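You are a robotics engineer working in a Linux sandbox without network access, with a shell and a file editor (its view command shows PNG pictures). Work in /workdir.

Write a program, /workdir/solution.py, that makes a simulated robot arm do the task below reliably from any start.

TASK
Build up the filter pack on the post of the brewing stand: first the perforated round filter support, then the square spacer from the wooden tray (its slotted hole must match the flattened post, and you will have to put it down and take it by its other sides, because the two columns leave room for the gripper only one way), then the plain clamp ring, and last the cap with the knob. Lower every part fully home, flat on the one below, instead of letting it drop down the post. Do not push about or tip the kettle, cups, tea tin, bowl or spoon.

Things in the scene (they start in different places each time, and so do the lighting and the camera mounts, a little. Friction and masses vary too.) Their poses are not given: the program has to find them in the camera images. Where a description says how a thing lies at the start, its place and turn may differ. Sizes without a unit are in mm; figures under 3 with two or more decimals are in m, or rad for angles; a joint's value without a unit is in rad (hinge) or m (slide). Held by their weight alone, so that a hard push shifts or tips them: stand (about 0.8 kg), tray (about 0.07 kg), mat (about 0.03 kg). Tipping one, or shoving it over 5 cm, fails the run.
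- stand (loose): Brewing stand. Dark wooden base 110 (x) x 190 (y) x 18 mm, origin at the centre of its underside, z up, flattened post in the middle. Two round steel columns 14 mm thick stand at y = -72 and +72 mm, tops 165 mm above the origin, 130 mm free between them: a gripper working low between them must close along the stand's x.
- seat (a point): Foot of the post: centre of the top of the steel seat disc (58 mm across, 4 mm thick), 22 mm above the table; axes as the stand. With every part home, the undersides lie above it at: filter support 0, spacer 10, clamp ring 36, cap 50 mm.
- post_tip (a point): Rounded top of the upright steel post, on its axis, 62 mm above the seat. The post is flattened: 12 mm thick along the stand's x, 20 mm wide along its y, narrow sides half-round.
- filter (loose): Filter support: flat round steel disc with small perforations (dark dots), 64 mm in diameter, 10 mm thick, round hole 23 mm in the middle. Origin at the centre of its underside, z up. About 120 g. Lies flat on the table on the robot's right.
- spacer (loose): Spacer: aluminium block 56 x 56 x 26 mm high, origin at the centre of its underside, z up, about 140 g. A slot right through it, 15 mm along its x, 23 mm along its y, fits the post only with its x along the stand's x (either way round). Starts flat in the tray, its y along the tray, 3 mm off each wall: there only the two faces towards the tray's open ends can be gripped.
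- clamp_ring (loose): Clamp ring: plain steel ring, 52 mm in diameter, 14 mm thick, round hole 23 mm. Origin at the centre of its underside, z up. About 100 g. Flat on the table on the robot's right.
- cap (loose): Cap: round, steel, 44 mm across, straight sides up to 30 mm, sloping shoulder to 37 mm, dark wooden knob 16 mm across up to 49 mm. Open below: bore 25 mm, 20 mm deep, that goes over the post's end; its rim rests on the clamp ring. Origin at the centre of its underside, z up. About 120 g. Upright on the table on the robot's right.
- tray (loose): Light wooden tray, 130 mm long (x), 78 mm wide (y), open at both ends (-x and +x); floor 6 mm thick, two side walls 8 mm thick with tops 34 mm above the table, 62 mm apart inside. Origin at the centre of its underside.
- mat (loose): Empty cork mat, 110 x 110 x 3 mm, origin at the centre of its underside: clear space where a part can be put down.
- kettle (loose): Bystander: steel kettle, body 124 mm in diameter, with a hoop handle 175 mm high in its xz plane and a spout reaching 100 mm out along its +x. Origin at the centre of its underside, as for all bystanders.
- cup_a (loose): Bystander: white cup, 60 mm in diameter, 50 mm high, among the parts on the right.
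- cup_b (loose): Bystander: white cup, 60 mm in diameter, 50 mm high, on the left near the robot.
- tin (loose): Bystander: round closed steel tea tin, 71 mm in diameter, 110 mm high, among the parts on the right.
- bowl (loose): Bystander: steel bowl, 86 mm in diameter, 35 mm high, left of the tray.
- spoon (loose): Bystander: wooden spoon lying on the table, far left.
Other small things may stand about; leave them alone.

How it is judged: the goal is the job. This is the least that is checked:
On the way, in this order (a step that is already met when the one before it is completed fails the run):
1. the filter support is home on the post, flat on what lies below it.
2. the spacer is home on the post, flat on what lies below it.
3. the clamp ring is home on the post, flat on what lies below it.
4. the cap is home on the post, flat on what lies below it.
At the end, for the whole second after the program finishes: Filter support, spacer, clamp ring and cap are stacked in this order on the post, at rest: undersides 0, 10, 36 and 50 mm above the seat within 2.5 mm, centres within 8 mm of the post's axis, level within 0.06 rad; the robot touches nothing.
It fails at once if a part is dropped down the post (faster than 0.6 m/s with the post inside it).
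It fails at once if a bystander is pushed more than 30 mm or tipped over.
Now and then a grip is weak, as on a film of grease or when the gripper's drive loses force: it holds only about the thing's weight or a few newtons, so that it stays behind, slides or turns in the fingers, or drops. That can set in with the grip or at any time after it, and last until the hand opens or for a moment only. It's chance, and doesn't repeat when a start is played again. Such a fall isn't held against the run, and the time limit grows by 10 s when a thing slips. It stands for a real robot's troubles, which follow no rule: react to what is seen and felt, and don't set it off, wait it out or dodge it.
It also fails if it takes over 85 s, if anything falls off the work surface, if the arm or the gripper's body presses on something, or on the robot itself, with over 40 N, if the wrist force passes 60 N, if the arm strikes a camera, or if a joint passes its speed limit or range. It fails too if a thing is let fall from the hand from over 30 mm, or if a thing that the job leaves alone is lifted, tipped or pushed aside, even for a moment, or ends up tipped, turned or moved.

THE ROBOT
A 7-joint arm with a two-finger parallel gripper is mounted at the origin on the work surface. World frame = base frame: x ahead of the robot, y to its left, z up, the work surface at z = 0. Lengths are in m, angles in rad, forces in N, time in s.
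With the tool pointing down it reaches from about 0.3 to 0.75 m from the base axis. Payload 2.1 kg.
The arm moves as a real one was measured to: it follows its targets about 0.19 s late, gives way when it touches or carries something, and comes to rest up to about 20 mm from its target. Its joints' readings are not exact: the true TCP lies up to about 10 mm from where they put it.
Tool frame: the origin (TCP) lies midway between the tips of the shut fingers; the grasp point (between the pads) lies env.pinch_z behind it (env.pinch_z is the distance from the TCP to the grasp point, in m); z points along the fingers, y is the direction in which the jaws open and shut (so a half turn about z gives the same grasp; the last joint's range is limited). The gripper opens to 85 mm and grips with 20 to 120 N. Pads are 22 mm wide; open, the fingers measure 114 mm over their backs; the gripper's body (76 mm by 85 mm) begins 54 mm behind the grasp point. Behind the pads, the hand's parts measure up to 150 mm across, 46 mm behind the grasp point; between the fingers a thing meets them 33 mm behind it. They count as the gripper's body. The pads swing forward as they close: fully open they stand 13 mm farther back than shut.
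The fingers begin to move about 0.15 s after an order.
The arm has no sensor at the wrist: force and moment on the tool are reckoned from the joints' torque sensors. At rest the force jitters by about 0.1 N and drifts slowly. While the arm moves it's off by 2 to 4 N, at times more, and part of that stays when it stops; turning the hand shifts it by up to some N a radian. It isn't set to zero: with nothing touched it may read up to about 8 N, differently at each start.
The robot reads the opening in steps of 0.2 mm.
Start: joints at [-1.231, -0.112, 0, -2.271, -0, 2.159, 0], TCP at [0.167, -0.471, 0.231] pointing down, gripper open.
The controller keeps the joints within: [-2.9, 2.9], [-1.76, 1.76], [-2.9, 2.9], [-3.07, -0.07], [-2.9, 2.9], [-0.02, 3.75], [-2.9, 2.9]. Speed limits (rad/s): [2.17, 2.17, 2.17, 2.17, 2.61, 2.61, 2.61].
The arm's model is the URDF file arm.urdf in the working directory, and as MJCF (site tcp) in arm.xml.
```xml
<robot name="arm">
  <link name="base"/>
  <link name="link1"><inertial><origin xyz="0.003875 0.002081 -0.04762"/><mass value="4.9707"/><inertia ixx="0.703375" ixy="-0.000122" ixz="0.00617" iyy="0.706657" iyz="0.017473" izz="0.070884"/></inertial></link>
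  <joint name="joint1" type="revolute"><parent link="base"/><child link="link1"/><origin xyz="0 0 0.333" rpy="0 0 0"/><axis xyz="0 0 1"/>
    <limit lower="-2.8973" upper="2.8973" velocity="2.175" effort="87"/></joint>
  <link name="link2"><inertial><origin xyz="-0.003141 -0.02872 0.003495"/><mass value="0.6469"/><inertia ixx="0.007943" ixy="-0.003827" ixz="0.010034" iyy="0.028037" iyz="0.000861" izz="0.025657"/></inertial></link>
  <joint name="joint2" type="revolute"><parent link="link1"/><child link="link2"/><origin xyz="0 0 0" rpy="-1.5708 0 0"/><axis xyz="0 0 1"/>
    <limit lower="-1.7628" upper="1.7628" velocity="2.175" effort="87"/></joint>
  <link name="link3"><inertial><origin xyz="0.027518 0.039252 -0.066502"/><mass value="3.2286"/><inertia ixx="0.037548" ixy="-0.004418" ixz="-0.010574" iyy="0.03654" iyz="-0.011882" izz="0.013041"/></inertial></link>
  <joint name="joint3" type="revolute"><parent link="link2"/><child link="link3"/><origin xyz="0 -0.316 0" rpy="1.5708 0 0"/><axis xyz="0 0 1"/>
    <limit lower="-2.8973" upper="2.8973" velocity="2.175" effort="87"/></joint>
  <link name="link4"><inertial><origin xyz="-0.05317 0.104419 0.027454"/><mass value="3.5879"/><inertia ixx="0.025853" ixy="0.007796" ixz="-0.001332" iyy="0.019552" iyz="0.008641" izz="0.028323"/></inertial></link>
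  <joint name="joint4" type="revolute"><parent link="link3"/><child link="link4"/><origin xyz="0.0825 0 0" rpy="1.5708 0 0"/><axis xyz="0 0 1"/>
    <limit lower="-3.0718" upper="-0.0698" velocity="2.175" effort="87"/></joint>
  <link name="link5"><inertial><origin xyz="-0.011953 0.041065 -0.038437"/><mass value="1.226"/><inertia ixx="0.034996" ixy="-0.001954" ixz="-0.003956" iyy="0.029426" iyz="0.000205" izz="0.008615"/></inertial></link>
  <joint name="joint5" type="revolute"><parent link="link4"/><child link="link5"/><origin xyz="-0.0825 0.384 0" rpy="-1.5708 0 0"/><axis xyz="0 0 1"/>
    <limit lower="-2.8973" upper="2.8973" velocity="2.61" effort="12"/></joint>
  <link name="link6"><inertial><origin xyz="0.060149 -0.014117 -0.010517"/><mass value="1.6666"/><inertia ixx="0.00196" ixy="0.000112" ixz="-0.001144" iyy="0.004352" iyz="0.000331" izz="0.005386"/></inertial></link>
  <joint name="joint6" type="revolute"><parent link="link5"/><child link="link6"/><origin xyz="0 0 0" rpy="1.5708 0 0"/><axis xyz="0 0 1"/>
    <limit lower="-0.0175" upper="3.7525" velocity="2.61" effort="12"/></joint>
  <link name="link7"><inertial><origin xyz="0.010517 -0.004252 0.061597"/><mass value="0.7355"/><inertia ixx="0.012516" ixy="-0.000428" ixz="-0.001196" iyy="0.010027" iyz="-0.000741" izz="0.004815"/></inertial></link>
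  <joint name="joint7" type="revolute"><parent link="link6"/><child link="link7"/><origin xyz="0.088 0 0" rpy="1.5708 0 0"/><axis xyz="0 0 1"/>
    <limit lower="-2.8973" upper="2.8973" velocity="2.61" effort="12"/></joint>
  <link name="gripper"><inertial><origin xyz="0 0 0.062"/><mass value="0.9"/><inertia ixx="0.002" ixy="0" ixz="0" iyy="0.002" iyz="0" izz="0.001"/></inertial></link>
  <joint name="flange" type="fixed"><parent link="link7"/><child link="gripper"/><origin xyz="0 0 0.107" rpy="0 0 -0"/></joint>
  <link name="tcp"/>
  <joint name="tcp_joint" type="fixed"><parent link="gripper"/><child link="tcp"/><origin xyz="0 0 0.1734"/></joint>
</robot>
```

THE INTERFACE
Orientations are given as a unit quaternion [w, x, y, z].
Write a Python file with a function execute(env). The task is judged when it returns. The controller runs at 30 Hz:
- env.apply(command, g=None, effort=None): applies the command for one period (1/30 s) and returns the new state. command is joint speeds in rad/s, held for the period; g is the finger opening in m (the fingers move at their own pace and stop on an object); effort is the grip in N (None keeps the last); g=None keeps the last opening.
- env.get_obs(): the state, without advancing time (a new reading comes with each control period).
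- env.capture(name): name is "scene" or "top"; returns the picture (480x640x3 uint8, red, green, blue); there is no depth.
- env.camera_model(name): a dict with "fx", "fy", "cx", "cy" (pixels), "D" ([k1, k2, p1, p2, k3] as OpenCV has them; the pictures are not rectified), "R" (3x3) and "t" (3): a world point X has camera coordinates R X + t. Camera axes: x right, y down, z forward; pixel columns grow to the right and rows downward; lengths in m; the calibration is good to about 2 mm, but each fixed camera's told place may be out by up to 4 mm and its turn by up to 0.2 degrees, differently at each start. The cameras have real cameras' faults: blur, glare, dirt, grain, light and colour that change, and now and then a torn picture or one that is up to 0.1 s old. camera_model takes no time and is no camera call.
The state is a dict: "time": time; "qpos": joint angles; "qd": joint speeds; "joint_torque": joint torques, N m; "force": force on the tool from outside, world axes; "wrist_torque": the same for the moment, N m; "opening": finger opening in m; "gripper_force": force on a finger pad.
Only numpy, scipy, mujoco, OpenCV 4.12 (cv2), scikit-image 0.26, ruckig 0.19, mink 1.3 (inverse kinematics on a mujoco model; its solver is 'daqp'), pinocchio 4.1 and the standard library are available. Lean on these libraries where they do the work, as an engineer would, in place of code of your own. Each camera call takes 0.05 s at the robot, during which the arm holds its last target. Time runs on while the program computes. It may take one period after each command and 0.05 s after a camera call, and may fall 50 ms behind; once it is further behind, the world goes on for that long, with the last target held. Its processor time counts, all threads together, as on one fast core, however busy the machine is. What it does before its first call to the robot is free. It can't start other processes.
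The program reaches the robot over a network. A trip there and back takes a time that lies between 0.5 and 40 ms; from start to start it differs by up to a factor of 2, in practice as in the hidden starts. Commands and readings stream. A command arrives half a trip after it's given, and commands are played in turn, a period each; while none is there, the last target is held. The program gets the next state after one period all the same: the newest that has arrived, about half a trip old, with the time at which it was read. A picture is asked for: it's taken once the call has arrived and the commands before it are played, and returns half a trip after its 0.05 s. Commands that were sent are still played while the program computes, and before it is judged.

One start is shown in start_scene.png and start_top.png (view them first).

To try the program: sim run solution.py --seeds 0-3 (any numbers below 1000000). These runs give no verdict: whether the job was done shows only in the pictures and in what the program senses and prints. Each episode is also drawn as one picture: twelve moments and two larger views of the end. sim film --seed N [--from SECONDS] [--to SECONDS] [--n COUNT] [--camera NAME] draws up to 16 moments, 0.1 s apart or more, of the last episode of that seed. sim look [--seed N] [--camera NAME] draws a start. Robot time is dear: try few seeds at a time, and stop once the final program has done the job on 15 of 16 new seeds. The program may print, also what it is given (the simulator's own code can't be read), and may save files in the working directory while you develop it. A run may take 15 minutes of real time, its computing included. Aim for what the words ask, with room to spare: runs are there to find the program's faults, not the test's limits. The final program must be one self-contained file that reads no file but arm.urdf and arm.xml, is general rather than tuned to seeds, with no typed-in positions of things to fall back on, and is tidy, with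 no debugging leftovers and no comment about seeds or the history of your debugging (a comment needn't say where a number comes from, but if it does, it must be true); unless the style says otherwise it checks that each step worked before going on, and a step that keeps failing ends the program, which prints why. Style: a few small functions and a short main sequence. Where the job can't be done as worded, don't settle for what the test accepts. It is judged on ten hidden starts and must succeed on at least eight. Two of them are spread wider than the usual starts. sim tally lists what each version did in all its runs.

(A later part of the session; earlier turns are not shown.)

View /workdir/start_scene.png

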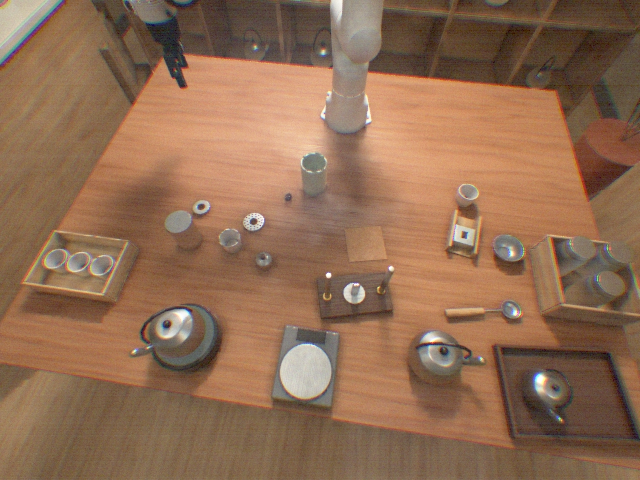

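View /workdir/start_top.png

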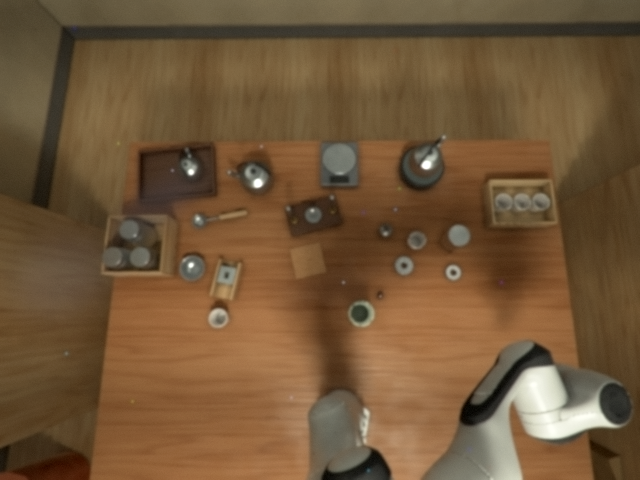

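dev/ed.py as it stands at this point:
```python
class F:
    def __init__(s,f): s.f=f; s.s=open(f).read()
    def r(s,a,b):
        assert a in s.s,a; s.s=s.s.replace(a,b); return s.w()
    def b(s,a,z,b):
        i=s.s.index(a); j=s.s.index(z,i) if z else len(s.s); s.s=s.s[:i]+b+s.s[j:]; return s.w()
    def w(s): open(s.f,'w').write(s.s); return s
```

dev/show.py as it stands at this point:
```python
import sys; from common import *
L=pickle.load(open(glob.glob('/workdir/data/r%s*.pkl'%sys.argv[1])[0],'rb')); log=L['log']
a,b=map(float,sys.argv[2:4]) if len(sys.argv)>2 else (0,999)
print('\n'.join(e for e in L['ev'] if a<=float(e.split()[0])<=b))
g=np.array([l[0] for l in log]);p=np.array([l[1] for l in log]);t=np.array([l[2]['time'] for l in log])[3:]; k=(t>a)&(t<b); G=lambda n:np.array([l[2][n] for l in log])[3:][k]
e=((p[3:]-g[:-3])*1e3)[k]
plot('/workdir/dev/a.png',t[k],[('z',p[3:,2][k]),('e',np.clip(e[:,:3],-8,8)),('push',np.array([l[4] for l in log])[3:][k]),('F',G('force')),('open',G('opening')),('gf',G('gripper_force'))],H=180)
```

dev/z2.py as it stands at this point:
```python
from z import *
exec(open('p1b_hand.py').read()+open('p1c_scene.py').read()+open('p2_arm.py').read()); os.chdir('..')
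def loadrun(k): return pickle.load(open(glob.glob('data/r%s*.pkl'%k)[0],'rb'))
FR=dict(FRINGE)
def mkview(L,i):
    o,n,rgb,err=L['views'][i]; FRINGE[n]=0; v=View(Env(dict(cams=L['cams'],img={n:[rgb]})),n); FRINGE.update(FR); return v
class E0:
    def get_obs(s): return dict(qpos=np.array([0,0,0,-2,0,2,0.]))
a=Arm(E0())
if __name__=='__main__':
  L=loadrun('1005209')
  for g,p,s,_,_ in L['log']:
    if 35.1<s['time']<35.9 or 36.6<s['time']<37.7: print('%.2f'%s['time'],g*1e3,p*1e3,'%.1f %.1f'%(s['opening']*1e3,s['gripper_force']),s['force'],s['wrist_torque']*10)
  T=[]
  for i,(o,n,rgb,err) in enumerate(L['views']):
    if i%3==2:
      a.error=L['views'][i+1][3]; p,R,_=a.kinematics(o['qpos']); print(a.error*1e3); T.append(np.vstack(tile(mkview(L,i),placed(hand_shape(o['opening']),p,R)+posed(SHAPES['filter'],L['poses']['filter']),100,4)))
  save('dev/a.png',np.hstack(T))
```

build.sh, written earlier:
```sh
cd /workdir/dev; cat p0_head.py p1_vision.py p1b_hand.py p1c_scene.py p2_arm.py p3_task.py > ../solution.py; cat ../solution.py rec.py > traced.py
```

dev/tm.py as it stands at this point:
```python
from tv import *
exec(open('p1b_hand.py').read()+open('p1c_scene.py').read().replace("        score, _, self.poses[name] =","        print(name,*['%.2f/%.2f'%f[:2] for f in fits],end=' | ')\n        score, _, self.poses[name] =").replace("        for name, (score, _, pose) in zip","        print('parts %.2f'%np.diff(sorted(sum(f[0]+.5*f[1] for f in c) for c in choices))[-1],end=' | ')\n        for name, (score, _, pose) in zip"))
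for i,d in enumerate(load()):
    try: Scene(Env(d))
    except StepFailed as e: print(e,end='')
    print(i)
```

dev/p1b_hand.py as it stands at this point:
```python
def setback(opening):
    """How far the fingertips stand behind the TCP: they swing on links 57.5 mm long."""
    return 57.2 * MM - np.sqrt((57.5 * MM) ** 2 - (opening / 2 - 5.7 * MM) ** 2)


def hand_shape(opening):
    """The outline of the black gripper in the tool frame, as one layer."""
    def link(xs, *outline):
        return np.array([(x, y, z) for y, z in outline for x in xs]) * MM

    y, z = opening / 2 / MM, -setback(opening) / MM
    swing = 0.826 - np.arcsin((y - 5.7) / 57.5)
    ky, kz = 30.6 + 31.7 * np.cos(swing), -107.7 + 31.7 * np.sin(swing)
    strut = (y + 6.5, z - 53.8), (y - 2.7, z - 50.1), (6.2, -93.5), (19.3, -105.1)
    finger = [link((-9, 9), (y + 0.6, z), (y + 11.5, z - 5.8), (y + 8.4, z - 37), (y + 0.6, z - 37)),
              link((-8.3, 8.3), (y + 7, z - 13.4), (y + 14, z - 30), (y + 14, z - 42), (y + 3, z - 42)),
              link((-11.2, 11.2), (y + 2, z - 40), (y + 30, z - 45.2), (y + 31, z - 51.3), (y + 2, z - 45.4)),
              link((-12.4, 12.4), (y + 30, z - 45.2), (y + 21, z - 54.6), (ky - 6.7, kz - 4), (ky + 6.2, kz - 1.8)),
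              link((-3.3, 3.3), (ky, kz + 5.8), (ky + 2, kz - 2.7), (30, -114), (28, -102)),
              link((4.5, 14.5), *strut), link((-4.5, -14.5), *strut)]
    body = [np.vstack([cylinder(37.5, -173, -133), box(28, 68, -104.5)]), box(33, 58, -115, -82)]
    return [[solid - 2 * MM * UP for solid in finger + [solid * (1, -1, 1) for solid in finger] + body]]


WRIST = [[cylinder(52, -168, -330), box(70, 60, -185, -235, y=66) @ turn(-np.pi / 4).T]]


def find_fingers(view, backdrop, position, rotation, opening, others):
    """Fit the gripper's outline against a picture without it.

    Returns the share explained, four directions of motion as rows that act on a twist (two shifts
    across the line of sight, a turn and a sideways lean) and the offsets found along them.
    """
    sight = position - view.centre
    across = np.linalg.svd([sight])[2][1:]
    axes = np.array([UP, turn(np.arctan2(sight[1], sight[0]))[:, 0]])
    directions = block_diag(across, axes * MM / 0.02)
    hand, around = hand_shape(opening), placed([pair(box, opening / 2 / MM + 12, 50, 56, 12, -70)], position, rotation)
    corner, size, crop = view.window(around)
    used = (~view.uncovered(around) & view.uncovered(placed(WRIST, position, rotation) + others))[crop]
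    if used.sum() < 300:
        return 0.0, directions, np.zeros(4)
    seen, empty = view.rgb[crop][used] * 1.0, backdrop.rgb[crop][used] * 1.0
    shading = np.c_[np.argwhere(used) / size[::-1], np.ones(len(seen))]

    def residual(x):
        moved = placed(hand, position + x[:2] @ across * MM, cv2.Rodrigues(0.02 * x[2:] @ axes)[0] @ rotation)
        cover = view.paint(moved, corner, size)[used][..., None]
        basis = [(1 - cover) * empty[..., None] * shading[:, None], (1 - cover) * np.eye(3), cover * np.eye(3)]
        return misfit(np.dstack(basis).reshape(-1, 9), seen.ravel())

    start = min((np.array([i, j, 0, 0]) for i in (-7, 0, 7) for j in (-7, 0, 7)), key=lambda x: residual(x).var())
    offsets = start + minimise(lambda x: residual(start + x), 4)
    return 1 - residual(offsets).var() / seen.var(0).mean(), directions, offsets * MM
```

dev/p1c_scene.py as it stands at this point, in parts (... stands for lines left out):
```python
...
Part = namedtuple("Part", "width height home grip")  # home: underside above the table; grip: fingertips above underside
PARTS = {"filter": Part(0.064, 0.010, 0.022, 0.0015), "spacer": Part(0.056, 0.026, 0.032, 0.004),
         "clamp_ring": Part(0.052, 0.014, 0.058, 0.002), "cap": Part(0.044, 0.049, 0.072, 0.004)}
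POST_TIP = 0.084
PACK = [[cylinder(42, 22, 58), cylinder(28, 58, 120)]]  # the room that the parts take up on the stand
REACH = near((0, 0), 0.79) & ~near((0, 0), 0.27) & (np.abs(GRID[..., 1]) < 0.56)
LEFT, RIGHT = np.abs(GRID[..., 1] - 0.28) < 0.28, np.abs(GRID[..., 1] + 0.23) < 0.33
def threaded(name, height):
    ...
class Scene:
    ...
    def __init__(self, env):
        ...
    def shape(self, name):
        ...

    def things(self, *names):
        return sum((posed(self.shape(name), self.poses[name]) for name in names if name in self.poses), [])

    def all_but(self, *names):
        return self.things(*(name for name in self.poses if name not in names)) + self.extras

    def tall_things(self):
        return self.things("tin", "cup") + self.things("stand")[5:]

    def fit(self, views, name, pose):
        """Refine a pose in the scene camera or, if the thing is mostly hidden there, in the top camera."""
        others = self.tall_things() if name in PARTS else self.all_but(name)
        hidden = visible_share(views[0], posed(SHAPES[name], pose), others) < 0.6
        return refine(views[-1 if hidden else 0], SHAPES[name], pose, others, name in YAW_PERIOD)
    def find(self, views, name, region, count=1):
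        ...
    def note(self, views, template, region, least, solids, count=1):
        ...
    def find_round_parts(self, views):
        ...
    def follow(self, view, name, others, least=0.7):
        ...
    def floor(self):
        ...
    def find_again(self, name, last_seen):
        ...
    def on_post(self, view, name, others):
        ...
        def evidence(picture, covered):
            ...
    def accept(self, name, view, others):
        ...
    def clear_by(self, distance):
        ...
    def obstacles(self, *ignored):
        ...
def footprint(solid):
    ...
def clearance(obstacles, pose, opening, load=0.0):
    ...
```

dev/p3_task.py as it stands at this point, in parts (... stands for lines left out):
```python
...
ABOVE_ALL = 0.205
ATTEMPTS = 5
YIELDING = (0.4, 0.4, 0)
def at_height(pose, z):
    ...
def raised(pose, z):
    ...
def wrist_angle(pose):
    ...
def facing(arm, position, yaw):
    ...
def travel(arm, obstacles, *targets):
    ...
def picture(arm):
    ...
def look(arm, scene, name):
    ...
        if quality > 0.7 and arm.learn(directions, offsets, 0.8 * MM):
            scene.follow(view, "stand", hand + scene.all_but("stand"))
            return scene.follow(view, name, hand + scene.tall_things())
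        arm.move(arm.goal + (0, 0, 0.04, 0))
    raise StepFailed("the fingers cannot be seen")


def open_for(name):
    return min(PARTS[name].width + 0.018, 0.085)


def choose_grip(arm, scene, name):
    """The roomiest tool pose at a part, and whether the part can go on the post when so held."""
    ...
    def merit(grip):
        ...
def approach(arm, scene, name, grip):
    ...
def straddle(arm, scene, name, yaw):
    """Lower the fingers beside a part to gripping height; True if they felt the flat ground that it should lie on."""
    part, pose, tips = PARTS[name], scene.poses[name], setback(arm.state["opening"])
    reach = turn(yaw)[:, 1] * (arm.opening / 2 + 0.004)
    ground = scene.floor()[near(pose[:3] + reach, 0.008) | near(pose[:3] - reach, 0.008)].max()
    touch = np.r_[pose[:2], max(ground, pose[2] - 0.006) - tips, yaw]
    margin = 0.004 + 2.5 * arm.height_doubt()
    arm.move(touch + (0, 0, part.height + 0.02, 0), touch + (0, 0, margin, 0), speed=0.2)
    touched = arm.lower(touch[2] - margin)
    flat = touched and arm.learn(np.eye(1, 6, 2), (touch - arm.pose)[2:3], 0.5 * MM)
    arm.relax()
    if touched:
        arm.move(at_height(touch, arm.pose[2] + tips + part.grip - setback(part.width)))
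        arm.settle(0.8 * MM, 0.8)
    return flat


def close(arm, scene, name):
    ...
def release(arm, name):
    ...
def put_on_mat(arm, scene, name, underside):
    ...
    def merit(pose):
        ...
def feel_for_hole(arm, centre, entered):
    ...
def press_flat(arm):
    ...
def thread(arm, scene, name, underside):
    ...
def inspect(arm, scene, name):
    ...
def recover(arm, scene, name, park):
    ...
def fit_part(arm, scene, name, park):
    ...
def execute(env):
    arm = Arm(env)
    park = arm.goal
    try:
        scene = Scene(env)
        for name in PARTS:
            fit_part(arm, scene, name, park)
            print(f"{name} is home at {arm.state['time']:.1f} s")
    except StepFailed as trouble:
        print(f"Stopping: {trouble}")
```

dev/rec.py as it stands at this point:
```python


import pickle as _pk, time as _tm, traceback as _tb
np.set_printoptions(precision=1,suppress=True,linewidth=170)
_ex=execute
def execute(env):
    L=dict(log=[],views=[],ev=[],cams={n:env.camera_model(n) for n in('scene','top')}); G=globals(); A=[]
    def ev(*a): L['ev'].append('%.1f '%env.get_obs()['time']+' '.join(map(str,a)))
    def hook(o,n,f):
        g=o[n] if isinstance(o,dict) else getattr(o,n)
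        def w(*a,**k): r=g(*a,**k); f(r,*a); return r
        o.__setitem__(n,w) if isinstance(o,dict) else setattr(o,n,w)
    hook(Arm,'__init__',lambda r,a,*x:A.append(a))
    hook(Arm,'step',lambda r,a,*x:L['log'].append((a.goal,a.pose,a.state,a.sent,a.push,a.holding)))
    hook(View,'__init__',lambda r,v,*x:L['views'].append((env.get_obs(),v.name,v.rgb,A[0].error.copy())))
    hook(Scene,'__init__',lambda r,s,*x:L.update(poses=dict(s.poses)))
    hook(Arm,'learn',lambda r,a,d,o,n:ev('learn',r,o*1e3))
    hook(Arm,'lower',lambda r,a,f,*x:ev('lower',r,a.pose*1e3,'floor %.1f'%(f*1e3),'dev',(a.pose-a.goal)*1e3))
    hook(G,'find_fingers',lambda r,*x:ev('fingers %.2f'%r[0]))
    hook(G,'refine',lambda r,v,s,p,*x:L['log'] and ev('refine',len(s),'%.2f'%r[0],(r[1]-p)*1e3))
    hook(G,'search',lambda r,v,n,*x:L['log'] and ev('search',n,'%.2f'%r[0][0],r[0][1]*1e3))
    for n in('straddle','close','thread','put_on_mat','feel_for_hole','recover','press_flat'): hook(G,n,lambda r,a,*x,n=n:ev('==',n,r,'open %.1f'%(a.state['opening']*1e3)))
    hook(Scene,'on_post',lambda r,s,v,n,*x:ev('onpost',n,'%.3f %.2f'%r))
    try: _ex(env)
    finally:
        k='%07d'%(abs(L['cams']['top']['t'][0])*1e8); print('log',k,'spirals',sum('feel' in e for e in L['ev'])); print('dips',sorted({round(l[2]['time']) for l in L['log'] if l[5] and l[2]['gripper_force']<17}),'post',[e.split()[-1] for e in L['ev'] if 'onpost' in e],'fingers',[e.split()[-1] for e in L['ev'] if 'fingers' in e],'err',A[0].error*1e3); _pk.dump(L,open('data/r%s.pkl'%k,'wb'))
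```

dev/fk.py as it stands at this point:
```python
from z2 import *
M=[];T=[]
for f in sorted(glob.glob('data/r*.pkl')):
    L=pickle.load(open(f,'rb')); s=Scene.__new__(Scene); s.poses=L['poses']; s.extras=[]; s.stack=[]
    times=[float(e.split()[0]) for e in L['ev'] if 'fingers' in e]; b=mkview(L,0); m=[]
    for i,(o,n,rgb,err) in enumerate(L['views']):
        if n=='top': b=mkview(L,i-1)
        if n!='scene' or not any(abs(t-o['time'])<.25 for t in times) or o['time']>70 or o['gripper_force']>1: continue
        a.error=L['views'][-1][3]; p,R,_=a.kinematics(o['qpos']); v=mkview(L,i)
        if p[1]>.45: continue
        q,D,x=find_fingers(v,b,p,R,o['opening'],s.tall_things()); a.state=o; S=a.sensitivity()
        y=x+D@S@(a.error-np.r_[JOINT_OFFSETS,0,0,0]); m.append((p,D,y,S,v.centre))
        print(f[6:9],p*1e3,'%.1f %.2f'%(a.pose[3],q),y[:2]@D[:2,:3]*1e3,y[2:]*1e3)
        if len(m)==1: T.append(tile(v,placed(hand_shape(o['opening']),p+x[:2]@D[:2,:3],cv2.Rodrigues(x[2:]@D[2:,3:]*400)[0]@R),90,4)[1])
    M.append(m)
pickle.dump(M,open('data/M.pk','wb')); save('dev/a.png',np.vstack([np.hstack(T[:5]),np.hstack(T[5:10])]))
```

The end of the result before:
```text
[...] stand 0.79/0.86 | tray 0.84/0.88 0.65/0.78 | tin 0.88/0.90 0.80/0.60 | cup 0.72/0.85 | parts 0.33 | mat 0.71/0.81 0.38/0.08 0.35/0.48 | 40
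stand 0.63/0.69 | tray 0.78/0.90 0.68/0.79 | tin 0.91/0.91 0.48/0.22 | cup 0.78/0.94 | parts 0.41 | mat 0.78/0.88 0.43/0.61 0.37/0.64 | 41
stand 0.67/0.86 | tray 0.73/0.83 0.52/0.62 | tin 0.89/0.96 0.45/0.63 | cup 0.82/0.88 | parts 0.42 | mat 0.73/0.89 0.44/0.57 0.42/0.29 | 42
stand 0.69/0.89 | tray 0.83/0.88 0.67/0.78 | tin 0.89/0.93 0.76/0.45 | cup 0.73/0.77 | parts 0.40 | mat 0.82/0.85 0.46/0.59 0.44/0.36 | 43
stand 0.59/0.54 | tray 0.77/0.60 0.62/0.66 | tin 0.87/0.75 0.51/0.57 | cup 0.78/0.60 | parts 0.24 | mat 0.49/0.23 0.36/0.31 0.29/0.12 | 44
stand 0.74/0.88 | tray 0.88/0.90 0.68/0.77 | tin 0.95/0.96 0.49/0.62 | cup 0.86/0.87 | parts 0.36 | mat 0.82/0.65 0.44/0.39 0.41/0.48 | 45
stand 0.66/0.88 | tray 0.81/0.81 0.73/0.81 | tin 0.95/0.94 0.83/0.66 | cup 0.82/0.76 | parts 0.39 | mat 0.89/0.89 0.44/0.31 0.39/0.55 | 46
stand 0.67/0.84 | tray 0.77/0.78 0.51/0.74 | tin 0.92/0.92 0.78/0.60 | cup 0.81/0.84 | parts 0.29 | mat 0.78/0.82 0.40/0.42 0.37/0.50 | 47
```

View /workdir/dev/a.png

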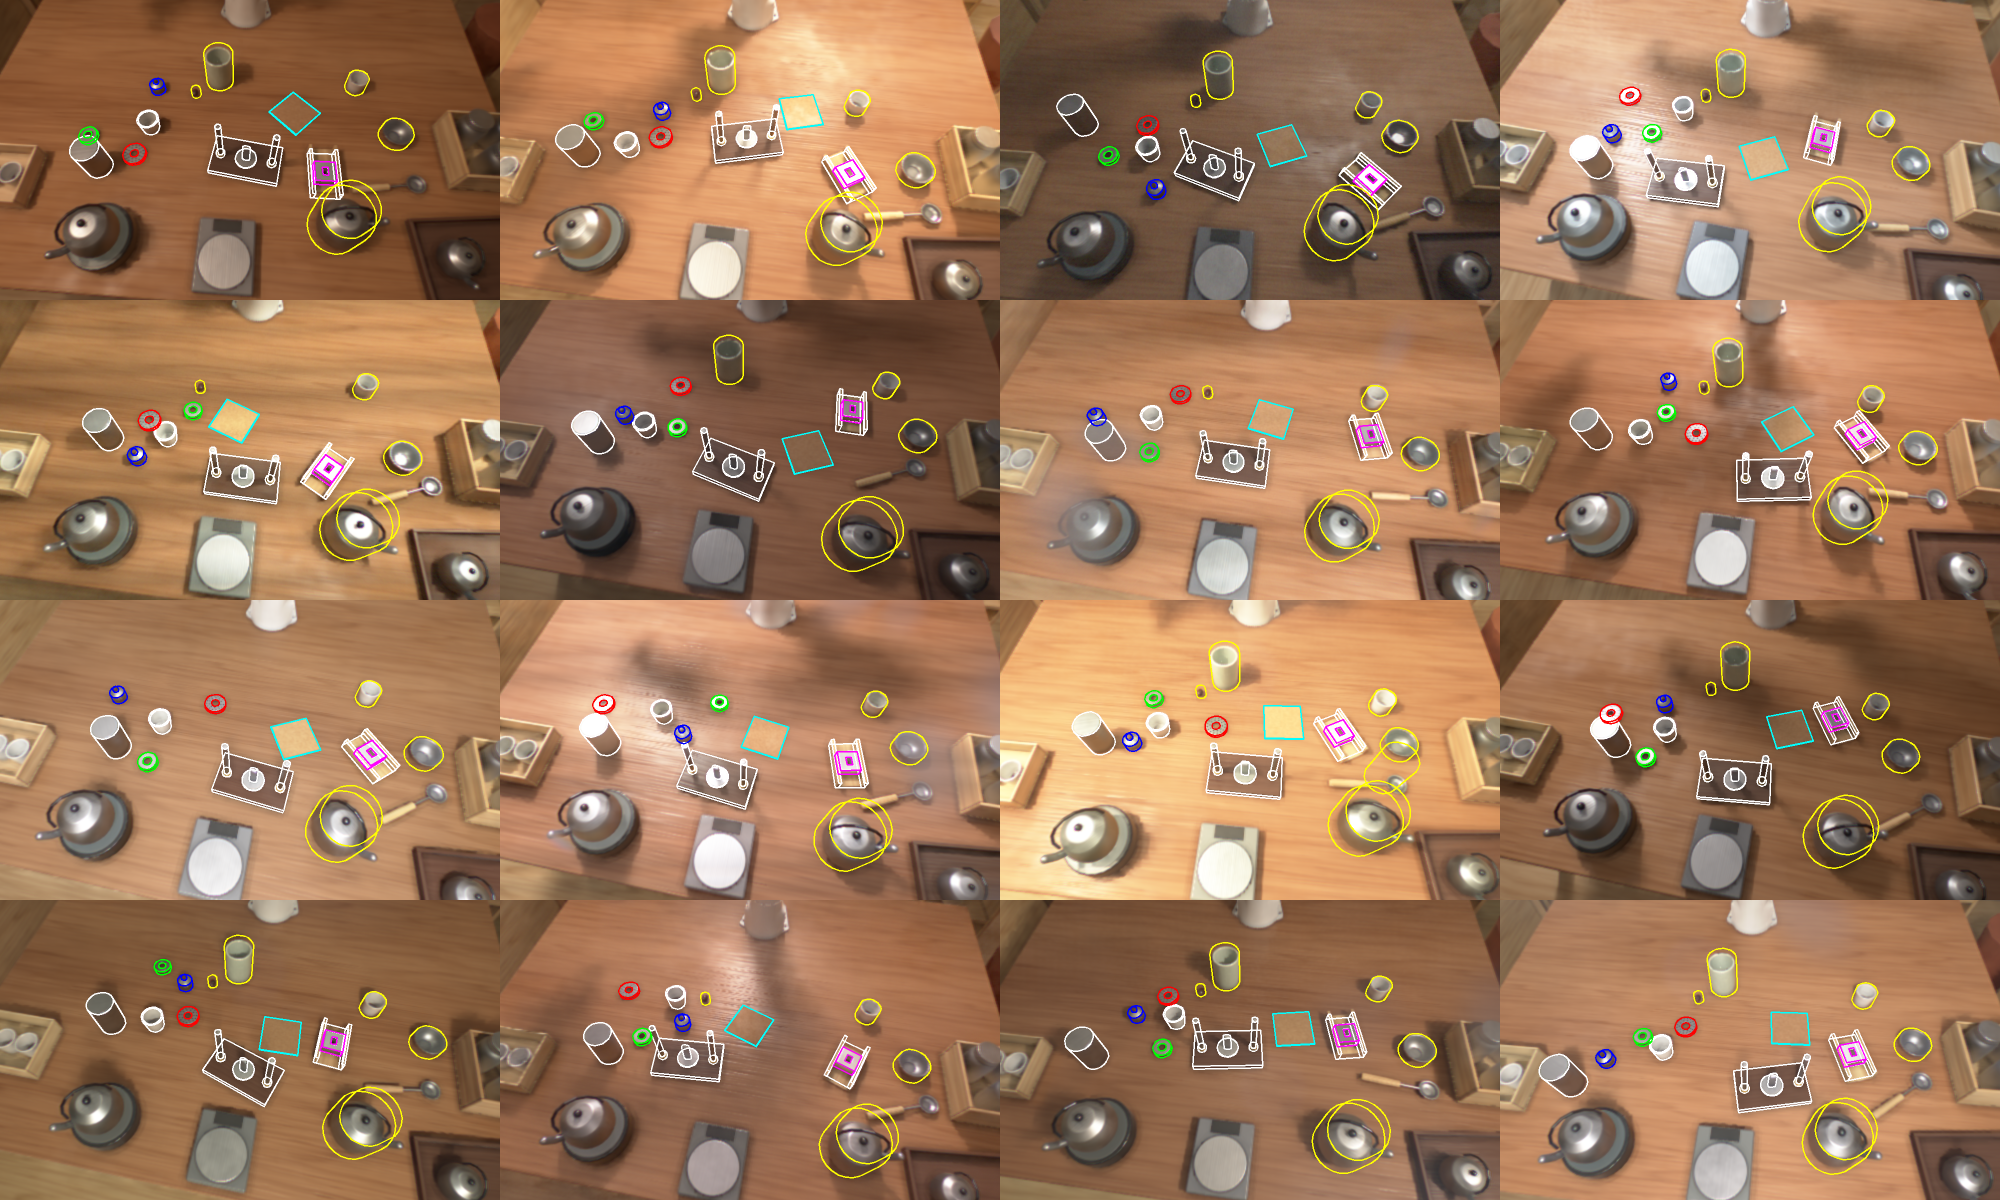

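```bash
cd /workdir/dev; python - <<'E'
from ed import F
v=F('p1_vision.py')
v.r('''            scores += weight * np.array([correlate(plan, stencil(outlines, yaw), FAINT[feature]) for yaw in yaws])
''','''            match = np.array([correlate(plan, stencil(outlines, yaw), FAINT[feature]) for yaw in yaws])
            scores += weight * (np.abs(match) if name == "mat" else match)  # cork looks lighter or darker than the table
''')
v.r('''    "tray": [(GREY, 32, [(box(56, 56, 0), 1)]),
''','''    "tray": [(GREY, 32, [(box(56, 56, 0), 1)]), (YELLOW, 25, [(box(130, 78, 0), 1), (box(56, 56, 0), 0.5)]),
''')
F('p1c_scene.py').r('RIGHT & (GRID[..., 0] < 0.8)','RIGHT & (GRID < (0.8, -0.12)).all(-1)')
F('tm.py').r("*['%.2f/%.2f'%f[:2] for f in fits]","*['%.2f'%(f[0]+.5*f[1]) for f in fits[:2]],'(%.2f)'%fits[0][0]")
E
python tm.py | cut -d'|' -f2,3,6,7; sh build.sh; cd ..; sim run dev/traced.py --seeds 100-107
```

```text
 tray 1.03 0.72 (0.67) | tin 1.40 0.76 (0.94) | mat 0.92 0.48 (0.66) | 0
 tray 1.11 0.74 (0.69) | tin 1.41 0.73 (0.94) | mat 1.30 0.67 (0.85) | 1
 tray 1.02 0.73 (0.62) | tin 1.26 0.87 (0.84) | mat 1.24 0.72 (0.80) | 2
 tray 1.05 0.83 (0.69) | tin 1.40 1.00 (0.93) | mat 0.89 0.68 (0.56) | 3
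 tray 1.03 0.75 (0.65) | tin 1.35 0.66 (0.91) | mat 1.10 0.55 (0.81) | 4
 tray 1.06 0.87 (0.69) | tin 1.43 0.78 (0.95) | mat 0.92 0.54 (0.60) | 5
 tray 1.17 0.68 (0.75) | tin 1.38 0.74 (0.93) | mat 0.84 0.55 (0.63) | 6
 tray 1.14 0.89 (0.71) | tin 1.40 0.71 (0.92) | mat 1.25 0.66 (0.88) | 7
 tray 0.98 0.77 (0.60) | tin 1.33 0.74 (0.89) | mat 1.35 0.67 (0.90) | 8
 tray 1.13 0.94 (0.69) | tin 1.36 0.86 (0.91) | mat 1.30 0.57 (0.88) | 9
 tray 1.07 0.68 (0.69) | tin 1.40 0.77 (0.94) | mat 1.30 0.68 (0.89) | 10
 tray 1.20 0.93 (0.77) | tin 1.41 0.72 (0.93) | mat 0.87 0.60 (0.59) | 11
 tray 1.23 0.93 (0.79) | tin 1.40 0.94 (0.93) | mat 1.31 0.73 (0.88) | 12
 tray 1.22 0.75 (0.79) | tin 1.41 0.74 (0.93) | mat 1.35 0.75 (0.90) | 13
 tray 1.09 0.90 (0.69) | tin 1.27 0.76 (0.90) | mat 1.06 0.56 (0.81) | 14
 tray 1.21 0.92 (0.77) | tin 1.40 0.75 (0.92) | mat 1.22 0.64 (0.82) | 15
 tray 1.11 0.72 (0.70) | tin 1.32 0.82 (0.87) | mat 1.26 0.74 (0.81) | 16
 tray 1.19 0.74 (0.75) | tin 1.40 0.81 (0.92) | mat 1.09 0.80 (0.83) | 17
 tray 1.05 0.70 (0.65) | tin 1.35 0.81 (0.94) | mat 1.05 0.55 (0.79) | 18
 tray 1.15 0.93 (0.74) | tin 1.36 0.73 (0.92) | mat 1.20 0.62 (0.82) | 19
 tray 0.97 0.78 (0.56) | tin 1.38 0.80 (0.91) | mat 1.30 0.72 (0.85) | 20
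 tray 1.21 0.76 (0.78) | tin 1.36 0.78 (0.90) | mat 1.26 0.70 (0.84) | 21
 tray 1.07 0.84 (0.64) | tin 1.22 0.81 (0.83) | mat 1.21 0.68 (0.80) | 22
 tray 1.17 0.88 (0.74) | tin 1.45 0.88 (0.96) | mat 1.10 0.64 (0.77) | 23
 tray 1.29 0.93 (0.83) | tin 1.42 0.76 (0.94) | mat 1.36 0.67 (0.91) | 24
 tray 1.24 0.97 (0.81) | tin 1.38 0.68 (0.92) | mat 1.27 0.74 (0.86) | 25
 tray 1.14 0.92 (0.72) | tin 1.35 0.87 (0.88) | mat 1.32 0.75 (0.85) | 26
 tray 0.98 0.89 (0.54) | tin 1.27 0.84 (0.85) | mat 1.05 0.77 (0.61) | 27
 tray 1.07 0.85 (0.64) | tin 1.41 0.73 (0.94) | mat 1.18 0.69 (0.79) | 28
 tray 1.13 0.89 (0.72) | tin 1.43 0.63 (0.96) | mat 0.99 0.65 (0.62) | 29
 tray 1.04 0.76 (0.66) | tin 1.38 0.83 (0.91) | mat 1.30 0.91 (0.87) | 30
 tray 1.22 0.90 (0.78) | tin 1.39 0.82 (0.92) | mat 0.99 0.49 (0.64) | 31
 tray 1.13 0.66 (0.69) | tin 1.38 0.82 (0.91) | mat 0.98 0.62 (0.69) | 32
 tray 1.01 0.89 (0.59) | tin 1.34 0.69 (0.87) | mat 1.19 0.54 (0.83) | 33
 tray 0.89 0.77 (0.50) | tin 1.38 0.86 (0.92) | mat 1.25 0.89 (0.80) | 34
 tray 1.20 0.94 (0.79) | tin 1.41 0.80 (0.94) | mat 1.20 0.62 (0.81) | 35
 tray 1.11 0.89 (0.68) | tin 1.34 0.79 (0.87) | mat 1.25 0.70 (0.83) | 36
 tray 1.14 0.92 (0.71) | tin 1.38 0.84 (0.93) | mat 1.03 0.69 (0.70) | 37
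 tray 1.14 0.92 (0.72) | tin 1.36 0.97 (0.89) | mat 1.30 0.72 (0.84) | 38
 tray 1.11 0.94 (0.70) | tin 1.36 0.73 (0.90) | mat 1.22 0.65 (0.81) | 39
 tray 1.20 0.89 (0.76) | tin 1.33 0.61 (0.88) | mat 1.11 0.69 (0.71) | 40
 tray 1.21 0.89 (0.76) | tin 1.37 0.59 (0.91) | mat 1.22 0.74 (0.78) | 41
 tray 1.10 0.81 (0.68) | tin 1.37 0.77 (0.89) | mat 1.17 0.72 (0.73) | 42
 tray 1.16 0.93 (0.72) | tin 1.36 0.99 (0.89) | mat 1.24 0.63 (0.82) | 43
 tray 1.00 0.75 (0.70) | tin 1.24 0.59 (0.87) | mat 0.61 0.52 (0.49) | 44
 tray 1.23 0.72 (0.78) | tin 1.43 0.80 (0.95) | mat 1.15 0.77 (0.82) | 45
 tray 1.16 0.97 (0.76) | tin 1.42 0.94 (0.95) | mat 1.33 0.67 (0.89) | 46
 tray 1.11 0.77 (0.72) | tin 1.37 0.69 (0.92) | mat 1.19 0.73 (0.78) | 47
seed 100: ran (59.11 s, 1.88 s of it while the program computed)
  peaks (forces smoothed over 0.04 s; joint_speed as a share of its limit): {'wrist_N': 11.8, 'joint_speed': 0.69}
  printed:
    filter is home at 14.2 s
    spacer is home at 34.2 s
    clamp_ring is home at 46.1 s
    cap is home at 57.7 s
    log 0868510 spirals 0
    dips [] post ['0.70', '1.43', '0.34', '0.70'] fingers ['0.94', '0.97', '0.92', '0.92'] err [-6.3  4.5 11.1  4.7 26.8 -5.3 16.  -2.5 -0.3  0.7]
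seed 101: ran (56.4 s, 1.77 s of it while the program computed)
  peaks (forces smoothed over 0.04 s; joint_speed as a share of its limit): {'wrist_N': 11.32, 'joint_speed': 0.69}
  printed:
    filter is home at 14.1 s
    spacer is home at 33.2 s
    clamp_ring is home at 44.0 s
    cap is home at 55.0 s
    log 1076072 spirals 0
    dips [] post ['0.64', '1.15', '0.33', '0.45'] fingers ['0.95', '0.92', '0.91', '0.95'] err [-4.9  4.8 12.6  4.1 27.9 -7.4 16.6 -0.   1.6  1.3]
seed 102: ran (59.31 s, 1.72 s of it while the program computed)
  peaks (forces smoothed over 0.04 s; joint_speed as a share of its limit): {'wrist_N': 13.73, 'joint_speed': 0.69}
  printed:
    filter is home at 15.0 s
    spacer is home at 35.0 s
    clamp_ring is home at 47.2 s
    cap is home at 57.9 s
    log 0012204 spirals 0
    dips [] post ['1.37', '1.97', '0.40', '0.69'] fingers ['0.88', '0.93', '0.95', '0.96'] err [-5.3  4.9 12.2  3.5 28.1 -9.2 22.3 -3.6 -0.8  1.6]
seed 103: ran (67.15 s, 2.01 s of it while the program computed)
  peaks (forces smoothed over 0.04 s; joint_speed as a share of its limit): {'wrist_N': 16.36, 'joint_speed': 0.69}
  printed:
    filter: the part slipped out of the fingers; looking again
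    filter is home at 24.1 s
    spacer is home at 43.4 s
    clamp_ring is home at 55.3 s
    cap is home at 65.7 s
    log 0535631 spirals 0
    dips [7, 8] post ['0.00', '1.42', '2.59', '0.78', '1.07'] fingers ['0.93', '0.94', '0.95', '0.95', '0.92'] err [-5.5  4.8 12.   3.9 28.2 -8.  20.8 -1.4 -4.1  1.4]
seed 104: ran (57.31 s, 2.08 s of it while the program computed)
  peaks (forces smoothed over 0.04 s; joint_speed as a share of its limit): {'wrist_N': 12.92, 'joint_speed': 0.7}
  printed:
    filter is home at 14.2 s
    spacer is home at 34.0 s
    clamp_ring is home at 44.9 s
    cap is home at 55.9 s
    log 1296993 spirals 0
    dips [] post ['1.40', '2.62', '0.72', '0.92'] fingers ['0.94', '0.95', '0.96', '0.94'] err [-5.8  4.9 11.7  3.5 27.5 -8.6 19.2  0.   2.   1.7]
seed 105: ran (72.42 s, 3.34 s of it while the program computed)
  peaks (forces smoothed over 0.04 s; joint_speed as a share of its limit): {'wrist_N': 15.26, 'joint_speed': 0.69}
  printed:
    filter is home at 14.2 s
    spacer is home at 33.5 s
    clamp_ring: the fingers cannot be seen; looking again
    clamp_ring: the fingers cannot be seen; looking again
    clamp_ring: the fingers cannot be seen; looking again
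    clamp_ring: the fingers cannot be seen; looking again
    clamp_ring: the fingers cannot be seen; looking again
    Stopping: the clamp_ring is not home after 5 grips
    log 1104442 spirals 0
    dips [] post ['1.43', '2.28', '-0.02', '-0.00', '-0.03', '-0.03', '-0.02'] fingers ['0.92', '0.92', '0.83', '0.92', '0.93', '0.86', '0.91', '0.92', '0.76', '0.94', '0.93', '0.83', '0.93', '0.93', '0.85', '0.92', '0.93'] err [-4.7  4.4 12.8  5.1 28.7 -5.4 20.4 -4.1 -1.8  0.6]
seed 106: ran (58.51 s, 2.19 s of it while the program computed)
  peaks (forces smoothed over 0.04 s; joint_speed as a share of its limit): {'wrist_N': 14.08, 'joint_speed': 0.7}
  printed:
    filter is home at 14.6 s
    spacer is home at 35.1 s
    clamp_ring is home at 45.5 s
    cap is home at 57.1 s
    log 2063075 spirals 0
    dips [] post ['1.64', '2.04', '0.35', '0.67'] fingers ['0.90', '0.93', '0.89', '0.95'] err [-4.   4.5 13.4  4.9 28.7 -5.4 15.4 -6.3 -4.5  0.5]
seed 107: ran (68.24 s, 2.29 s of it while the program computed)
  peaks (forces smoothed over 0.04 s; joint_speed as a share of its limit): {'wrist_N': 13.41, 'joint_speed': 0.69}
  printed:
    filter: the part slipped out of the fingers; looking again
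    filter is home at 24.0 s
    spacer is home at 43.9 s
    clamp_ring is home at 55.8 s
    cap is home at 66.8 s
    log 1590028 spirals 0
    dips [8] post ['-0.04', '1.33', '2.11', '0.35', '1.03'] fingers ['0.95', '0.94', '0.96', '0.96', '0.95'] err [-5.9  4.7 11.5  3.9 26.9 -7.1 16.1  1.6 -1.6  1.1]
seed 100 drawn, picture: /workdir/pics/film_71_100.png
seed 101 drawn, picture: /workdir/pics/film_71_101.png
seed 102 drawn, picture: /workdir/pics/film_71_102.png
seed 103 drawn, picture: /workdir/pics/film_71_103.png
seed 104 drawn, picture: /workdir/pics/film_71_104.png
seed 105 drawn, picture: /workdir/pics/film_71_105.png
seed 106 drawn, picture: /workdir/pics/film_71_106.png
seed 107 drawn, picture: /workdir/pics/film_71_107.png
8 run
```

```bash
cd /workdir/dev; python show.py 1104 0 48 | grep -e learn -e fingers -e lower; cat > z4.py <<'E'
import sys
from z2 import *
L=loadrun(sys.argv[1]); T=[]; times=[float(e.split()[0]) for e in L['ev'] if 'fingers' in e]
for i,(o,n,rgb,err) in enumerate(L['views']):
    if any(abs(t-o['time'])<.25 for t in times):
        a.error=err; p,R,_=a.kinematics(o['qpos']); T.append(np.vstack(tile(mkview(L,i),placed(hand_shape(o['opening']),p,R),100,4))); print(p*1e3,np.linalg.svd([p-mkview(L,i).centre])[2][1:].ravel())
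save('dev/a.png',np.hstack(T[:5]))
E
python z4.py 1104
```

View /workdir/dev/a.png

```text
4.2 fingers 0.92
4.2 learn True [-2.   1.9 -0.1 -0.3]
5.7 lower True [  396.5  -226.    -11.3 -1439.2] floor -22.1 dev [0.6 0.3 8.3 0.7]
5.7 learn True [-0.5]
10.7 lower False [  606.5   -20.7    72.1 -1564.8] floor 72.4 dev [ 0.1 -0.   4.2  0.9]
11.5 lower False [  605.6   -20.4    28.4 -1565.3] floor 30.4 dev [-0.8  0.3  7.1  0.4]
12.0 lower True [  606.9   -20.4    18.1 -1565.7] floor 15.4 dev [ 0.5  0.2 12.4  0. ]
16.4 fingers 0.92
16.4 learn True [ 2.7  1.5 -0.5  0. ]
17.7 lower True [  464.1   356.1    -2.8 -1321.1] floor -8.5 dev [ 1.2  0.5  8.6 -4.5]
17.7 learn True [-0.2]
22.5 lower True [440.5  66.8   2.5  -3.3] floor -8.9 dev [ 2.   0.5 10.1 -3.3]
26.0 lower True [ 441.2   67.1   -5.9 1565.9] floor -11.0 dev [ 0.8  0.3  8.9 -1.6]
26.0 learn True [-0.]
30.2 lower False [ 606.4  -20.5   75.  1576.2] floor 75.7 dev [-0.   0.1  3.8  0.3]
30.9 lower False [ 606.1  -20.2   43.3 1576.2] floor 43.7 dev [-0.4  0.4  6.5  0.3]
31.4 lower True [ 606.8  -20.1   31.3 1576.1] floor 28.7 dev [0.3 0.5 8.6 0.2]
35.5 fingers 0.83
35.6 learn False [-8.5  0.8 -5.6  3.9]
36.4 fingers 0.92
36.4 learn False [-13.4  -2.3   2.8   7.9]
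37.1 fingers 0.93
37.1 learn False [-6.3 -0.5  1.2  3.3]
43.3 fingers 0.86
43.3 learn False [-9.4  1.4 -5.1  4. ]
44.0 fingers 0.91
44.0 learn False [-12.3  -2.6   1.6   7. ]
44.9 fingers 0.92
44.9 learn False [-6.2 -0.8  1.4  3.2]
[ 395.5 -226.4   77.9] [-0.3  1.  -0.1 -0.8 -0.1  0.6]
[462.6 355.4  87.9] [ 0.3  0.9  0.2 -0.8  0.2  0.6]
[ 607.7 -263.1   83.2] [-0.3  0.9 -0.2 -0.8 -0.2  0.5]
[ 607.3 -263.2  120.8] [-0.4  0.9 -0.2 -0.8 -0.2  0.5]
[ 607.4 -263.5  161.3] [-0.4  0.9 -0.2 -0.8 -0.2  0.5]
[ 607.7 -262.7   83.2] [-0.3  0.9 -0.2 -0.8 -0.2  0.5]
[ 607.3 -262.8  120.9] [-0.4  0.9 -0.2 -0.8 -0.2  0.5]
[ 607.4 -263.1  161.3] [-0.4  0.9 -0.2 -0.8 -0.2  0.5]
[ 607.8 -262.8   83.3] [-0.3  0.9 -0.2 -0.8 -0.2  0.5]
[ 607.3 -262.9  120.8] [-0.4  0.9 -0.2 -0.8 -0.2  0.5]
[ 607.4 -263.3  161.3] [-0.4  0.9 -0.2 -0.8 -0.2  0.5]
[ 607.7 -263.    83.3] [-0.3  0.9 -0.2 -0.8 -0.2  0.5]
[ 607.2 -263.3  120.9] [-0.4  0.9 -0.2 -0.8 -0.2  0.5]
[ 607.7 -262.8  161.3] [-0.4  0.9 -0.2 -0.8 -0.2  0.5]
[ 607.8 -262.7   83.2] [-0.3  0.9 -0.2 -0.8 -0.2  0.5]
[ 607.4 -262.8  120.8] [-0.4  0.9 -0.2 -0.8 -0.2  0.5]
[ 607.4 -263.1  161.3] [-0.4  0.9 -0.2 -0.8 -0.2  0.5]
```

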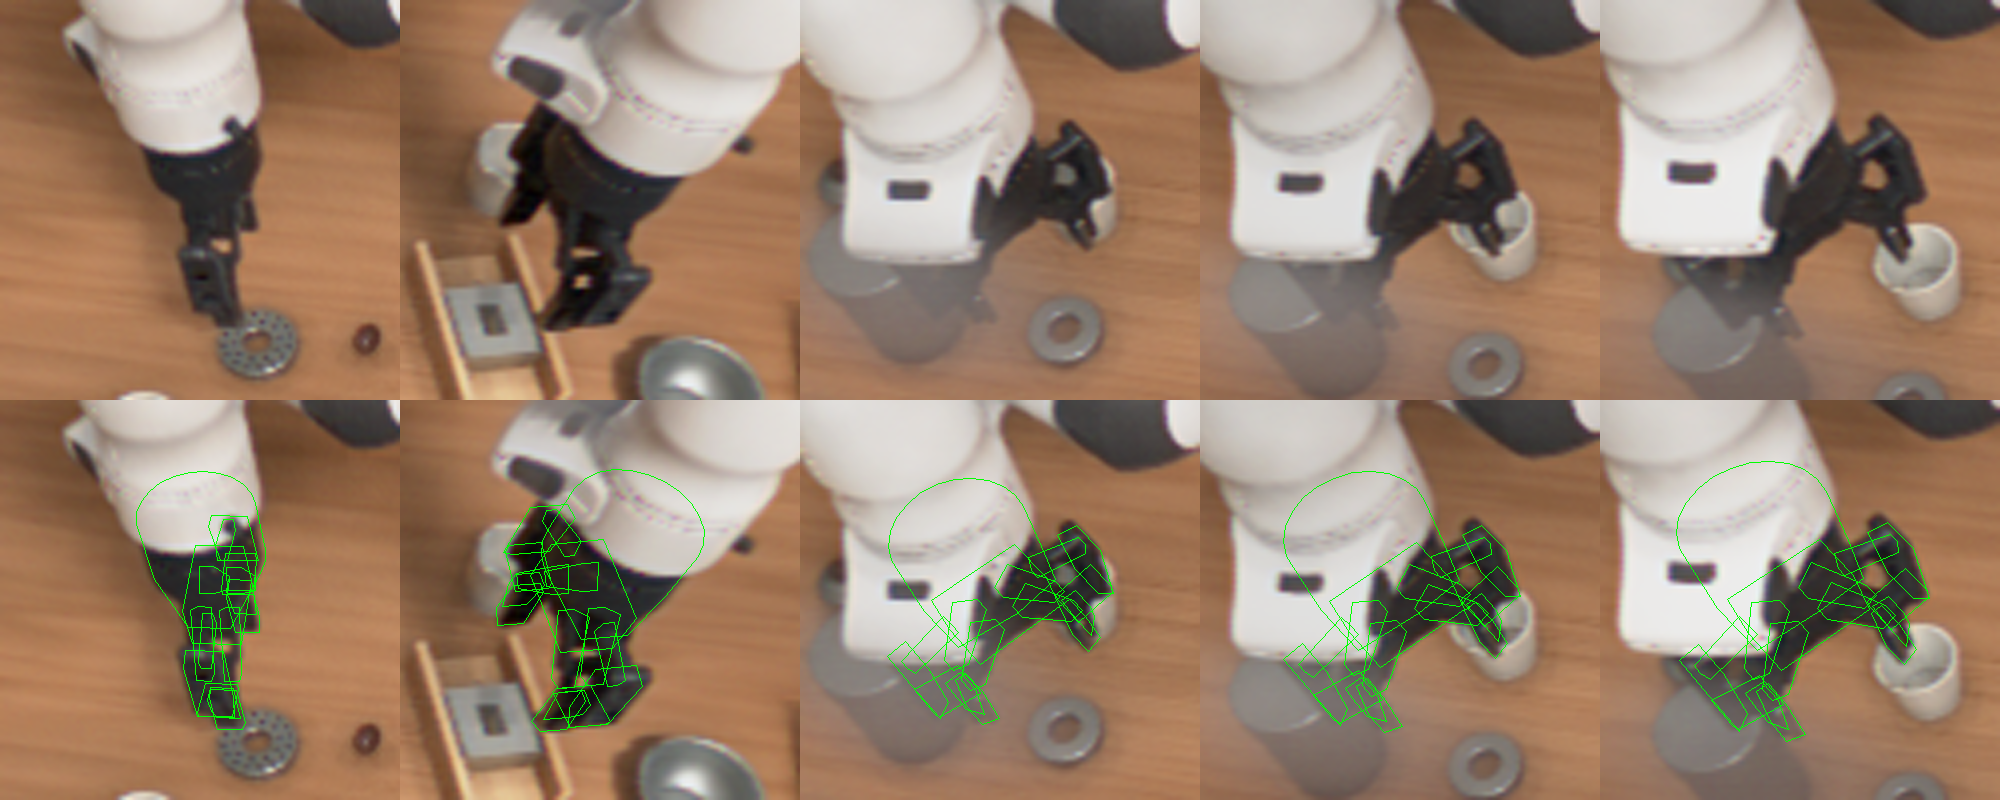

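```bash
cd /workdir/dev; python - <<'E'
from ed import F
h=F('p1b_hand.py')
h.b("def find_fingers",None,'''def find_fingers(view, backdrop, position, rotation, opening, others):
    """Fit the gripper's outline against a picture without it.

    Returns the share explained, two directions across the line of sight and the offsets along them.
    """
    across = np.linalg.svd([position - view.centre])[2][1:]
    hand = hand_shape(opening)
    around = placed([pair(box, opening / 2 / MM + 12, 50, 56, 12, -70)], position, rotation)
    corner, size, crop = view.window(around)
    used = (~view.uncovered(around) & view.uncovered(placed(WRIST, position, rotation) + others))[crop]
    if used.sum() < 600:
        return 0.0, across, np.zeros(2)
    seen, empty = view.rgb[crop][used] * 1.0, backdrop.rgb[crop][used] * 1.0
    shading = np.c_[np.argwhere(used) / size[::-1], np.ones(len(seen))][:, None].repeat(3, 1)

    def residual(x):
        cover = view.paint(placed(hand, position + x @ across * MM, rotation), corner, size)[used][..., None]
        basis = [(1 - cover) * empty[..., None] * shading, (1 - cover) * np.eye(3),
                 cover * shading[..., :2], cover * np.eye(3)]
        return misfit(np.dstack(basis).reshape(seen.size, -1), seen.ravel())

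    start = np.array(min(product((-8, 0, 8), repeat=2), key=lambda x: residual(np.array(x)).var()))
    offsets = start + minimise(lambda x: residual(start + x), 2)
    return 1 - residual(offsets).var() / seen.var(0).mean(), across, offsets * MM


''')
s=F('p1c_scene.py')
s.r('''    def tall_things(self):
        return self.things("tin", "cup") + self.things("stand")[5:]
''','''    def tall_things(self, above=0.0):
        """What rises above a height of the things that can hide a part or the fingers."""
        solids = sum(self.things("tin", "cup") + self.things("stand")[5:], [])
        return [[np.maximum(solid, (-np.inf, -np.inf, above)) for solid in solids if solid[:, 2].max() > above]]
''')
a=F('p2_arm.py')
a.r('''The twist of the tool per unit of each error."""
        return np.c_[self.kinematics(self.state["qpos"])[2], np.eye(6, 3)]''','''The shift of the TCP per unit of each error."""
        return np.c_[self.kinematics(self.state["qpos"])[2][:3], np.eye(3)]''')
t=F('p3_task.py')
t.r("np.eye(1, 6, 2)","UP[None]")
t.b("def look(","def open_for",'''def sight_fingers(arm, scene, view):
    """Correct the arm's readings by the fingers' image; False if that is unclear or implausible."""
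    quality, directions, offsets = find_fingers(view, scene.backdrop, *arm.frame, arm.state["opening"],
                                                scene.tall_things(above=arm.pose[2]) + scene.vacated)
    return quality > 0.75 and arm.learn(directions, offsets, (0.3 + 8 * (1 - quality)) * MM)


def calibrate(arm, scene):
    """Swing in over the table, showing the fingers to the camera until two sightings in a row agree."""
    agreeing = 0
    for bearing in np.arange(-0.65, 0.7, 0.22):
        arm.move(np.r_[0.55 * turn(bearing)[:2, 0], ABOVE_ALL, bearing - 0.8])
        agreeing = agreeing + 1 if sight_fingers(arm, scene, picture(arm)[0]) else 0
        if agreeing == 2:
            return
        if agreeing == 0:
            arm.doubt = np.diag(ERROR_SPREAD ** 2)
    raise StepFailed("the fingers cannot be made out in the scene camera")


def look(arm, scene, name):
    """Hovering over a part: sight the fingers once more, and see if the part or the stand has moved."""
    view, hand = picture(arm)
    sight_fingers(arm, scene, view)
    scene.follow(view, "stand", hand + scene.all_but("stand"))
    scene.follow(view, name, hand + scene.tall_things())


''')
t.r("        scene = Scene(env)\n","        scene = Scene(env)\n        calibrate(arm, scene)\n")
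F('rec.py').r("'err',A[0].error*1e3","'rejected',sum('learn False' in e for e in L['ev'])").r("for e in L['ev'] if 'fingers' in e","for e in L['ev'] if ' fingers' in e")
E
cat > fk3.py <<'E'
from z2 import *
for f in sorted(glob.glob('data/r*.pkl')):
    L=pickle.load(open(f,'rb')); s=Scene.__new__(Scene); s.poses=L['poses']; s.extras=[]; s.stack=[]
    times=[float(e.split()[0]) for e in L['ev'] if 'fingers' in e][:6]; b=mkview(L,0); m=[]
    for i,(o,n,rgb,err) in enumerate(L['views']):
        if n=='top': b=mkview(L,i-1)
        if n!='scene' or not any(abs(t-o['time'])<.25 for t in times) or o['time']>70 or o['gripper_force']>1: continue
        a.error=USUAL_ERROR; p,R,_=a.kinematics(o['qpos']); v=mkview(L,i)
        q,D,x=find_fingers(v,b,p,R,o['opening'],s.tall_things(p[2])); m.append('%.2f %5.1f %5.1f |'%(q,*np.linalg.solve(D[:,:2],x)*1e3))
    print(f[6:9],*m)
E
python fk3.py
```

```text
001 0.88  -4.6  -2.7 | 0.93  -3.4  -1.1 | 0.96  -2.3   0.8 | 0.96  -2.6   0.2 |
002 0.93  -1.0  -4.1 | 0.93  -1.2  -3.8 | 0.94  -1.1  -3.3 | 0.92  -1.3  -4.4 | 0.89  -1.9  -3.3 |
053 0.93  -1.6  -4.6 | 0.94  -1.0  -4.1 | 0.95  -1.0  -4.2 | 0.96  -0.9  -2.4 | 0.93  -1.0  -4.2 |
059 0.80   0.4   0.2 | 0.93  -0.0   0.4 | 0.94  -0.5  -0.4 | 0.94   0.8   0.3 | 0.96  -1.6   2.2 |
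065 0.93  -6.2  -1.5 | 0.96  -5.6  -1.0 | 0.92  -4.6   0.8 | 0.67  -7.1  -1.6 | 0.71  -6.5  -2.2 | 0.92  -6.0  -2.8 |
086 0.94  -2.7  -1.5 | 0.97   0.2   1.2 | 0.93  -2.8  -0.5 | 0.92  -1.4  -1.7 |
100 0.93  -3.5  -0.8 | 0.91  -1.4   0.0 | 0.93  -2.5   0.5 |
107 0.95   0.8   0.8 | 0.93   1.4   1.9 | 0.92   1.2   1.8 | 0.95   1.0   2.5 |
110 0.92  -1.3  -2.8 | 0.93  -3.1   1.1 | 0.87  -1.7  -3.7 | 0.92  -1.7  -3.3 | 0.95  -2.2  -3.1 | 0.89  -1.6  -3.7 |
113 0.92  -1.9   0.9 | 0.93  -2.6   1.7 | 0.94  -2.1   3.5 | 0.88  -2.2   2.1 |
129 0.94   0.6   1.3 | 0.95   3.1   0.1 | 0.96  -0.1   1.7 | 0.94  -0.3   1.3 |
151 0.95   2.1  -0.9 | 0.94   0.5   0.1 | 0.96   1.8   0.1 | 0.95   1.3  -0.4 |
159 0.95   1.4  -2.2 | 0.94   1.8  -2.1 | 0.96   3.4  -2.9 | 0.96   2.1  -1.7 | 0.95   2.0  -1.5 |
182 0.94  -1.1   4.8 | 0.94  -2.1   2.8 | 0.71  -3.4   2.6 | 0.93  -2.7   3.7 | 0.84  -1.7   4.7 |
206 0.90  -4.0  -4.4 | 0.93  -5.3  -0.9 | 0.90  -4.3  -2.5 | 0.95  -3.3  -2.9 |
247 0.94  -0.2  -3.4 | 0.95  -0.5  -3.5 | 0.89   1.0  -4.2 | 0.94   0.6  -2.6 | 0.94   1.3  -2.4 |
324 0.88   0.6  -2.8 | 0.90   4.5  -1.3 | 0.91   2.6  -0.5 | 0.94   2.0  -1.0 |
413 0.97  -8.1  -4.0 |
474 0.94  -6.8   2.0 | 0.94  -4.3   3.7 | 0.94  -4.0   2.8 | 0.93  -5.8   2.7 | 0.94  -5.6   2.1 |
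```

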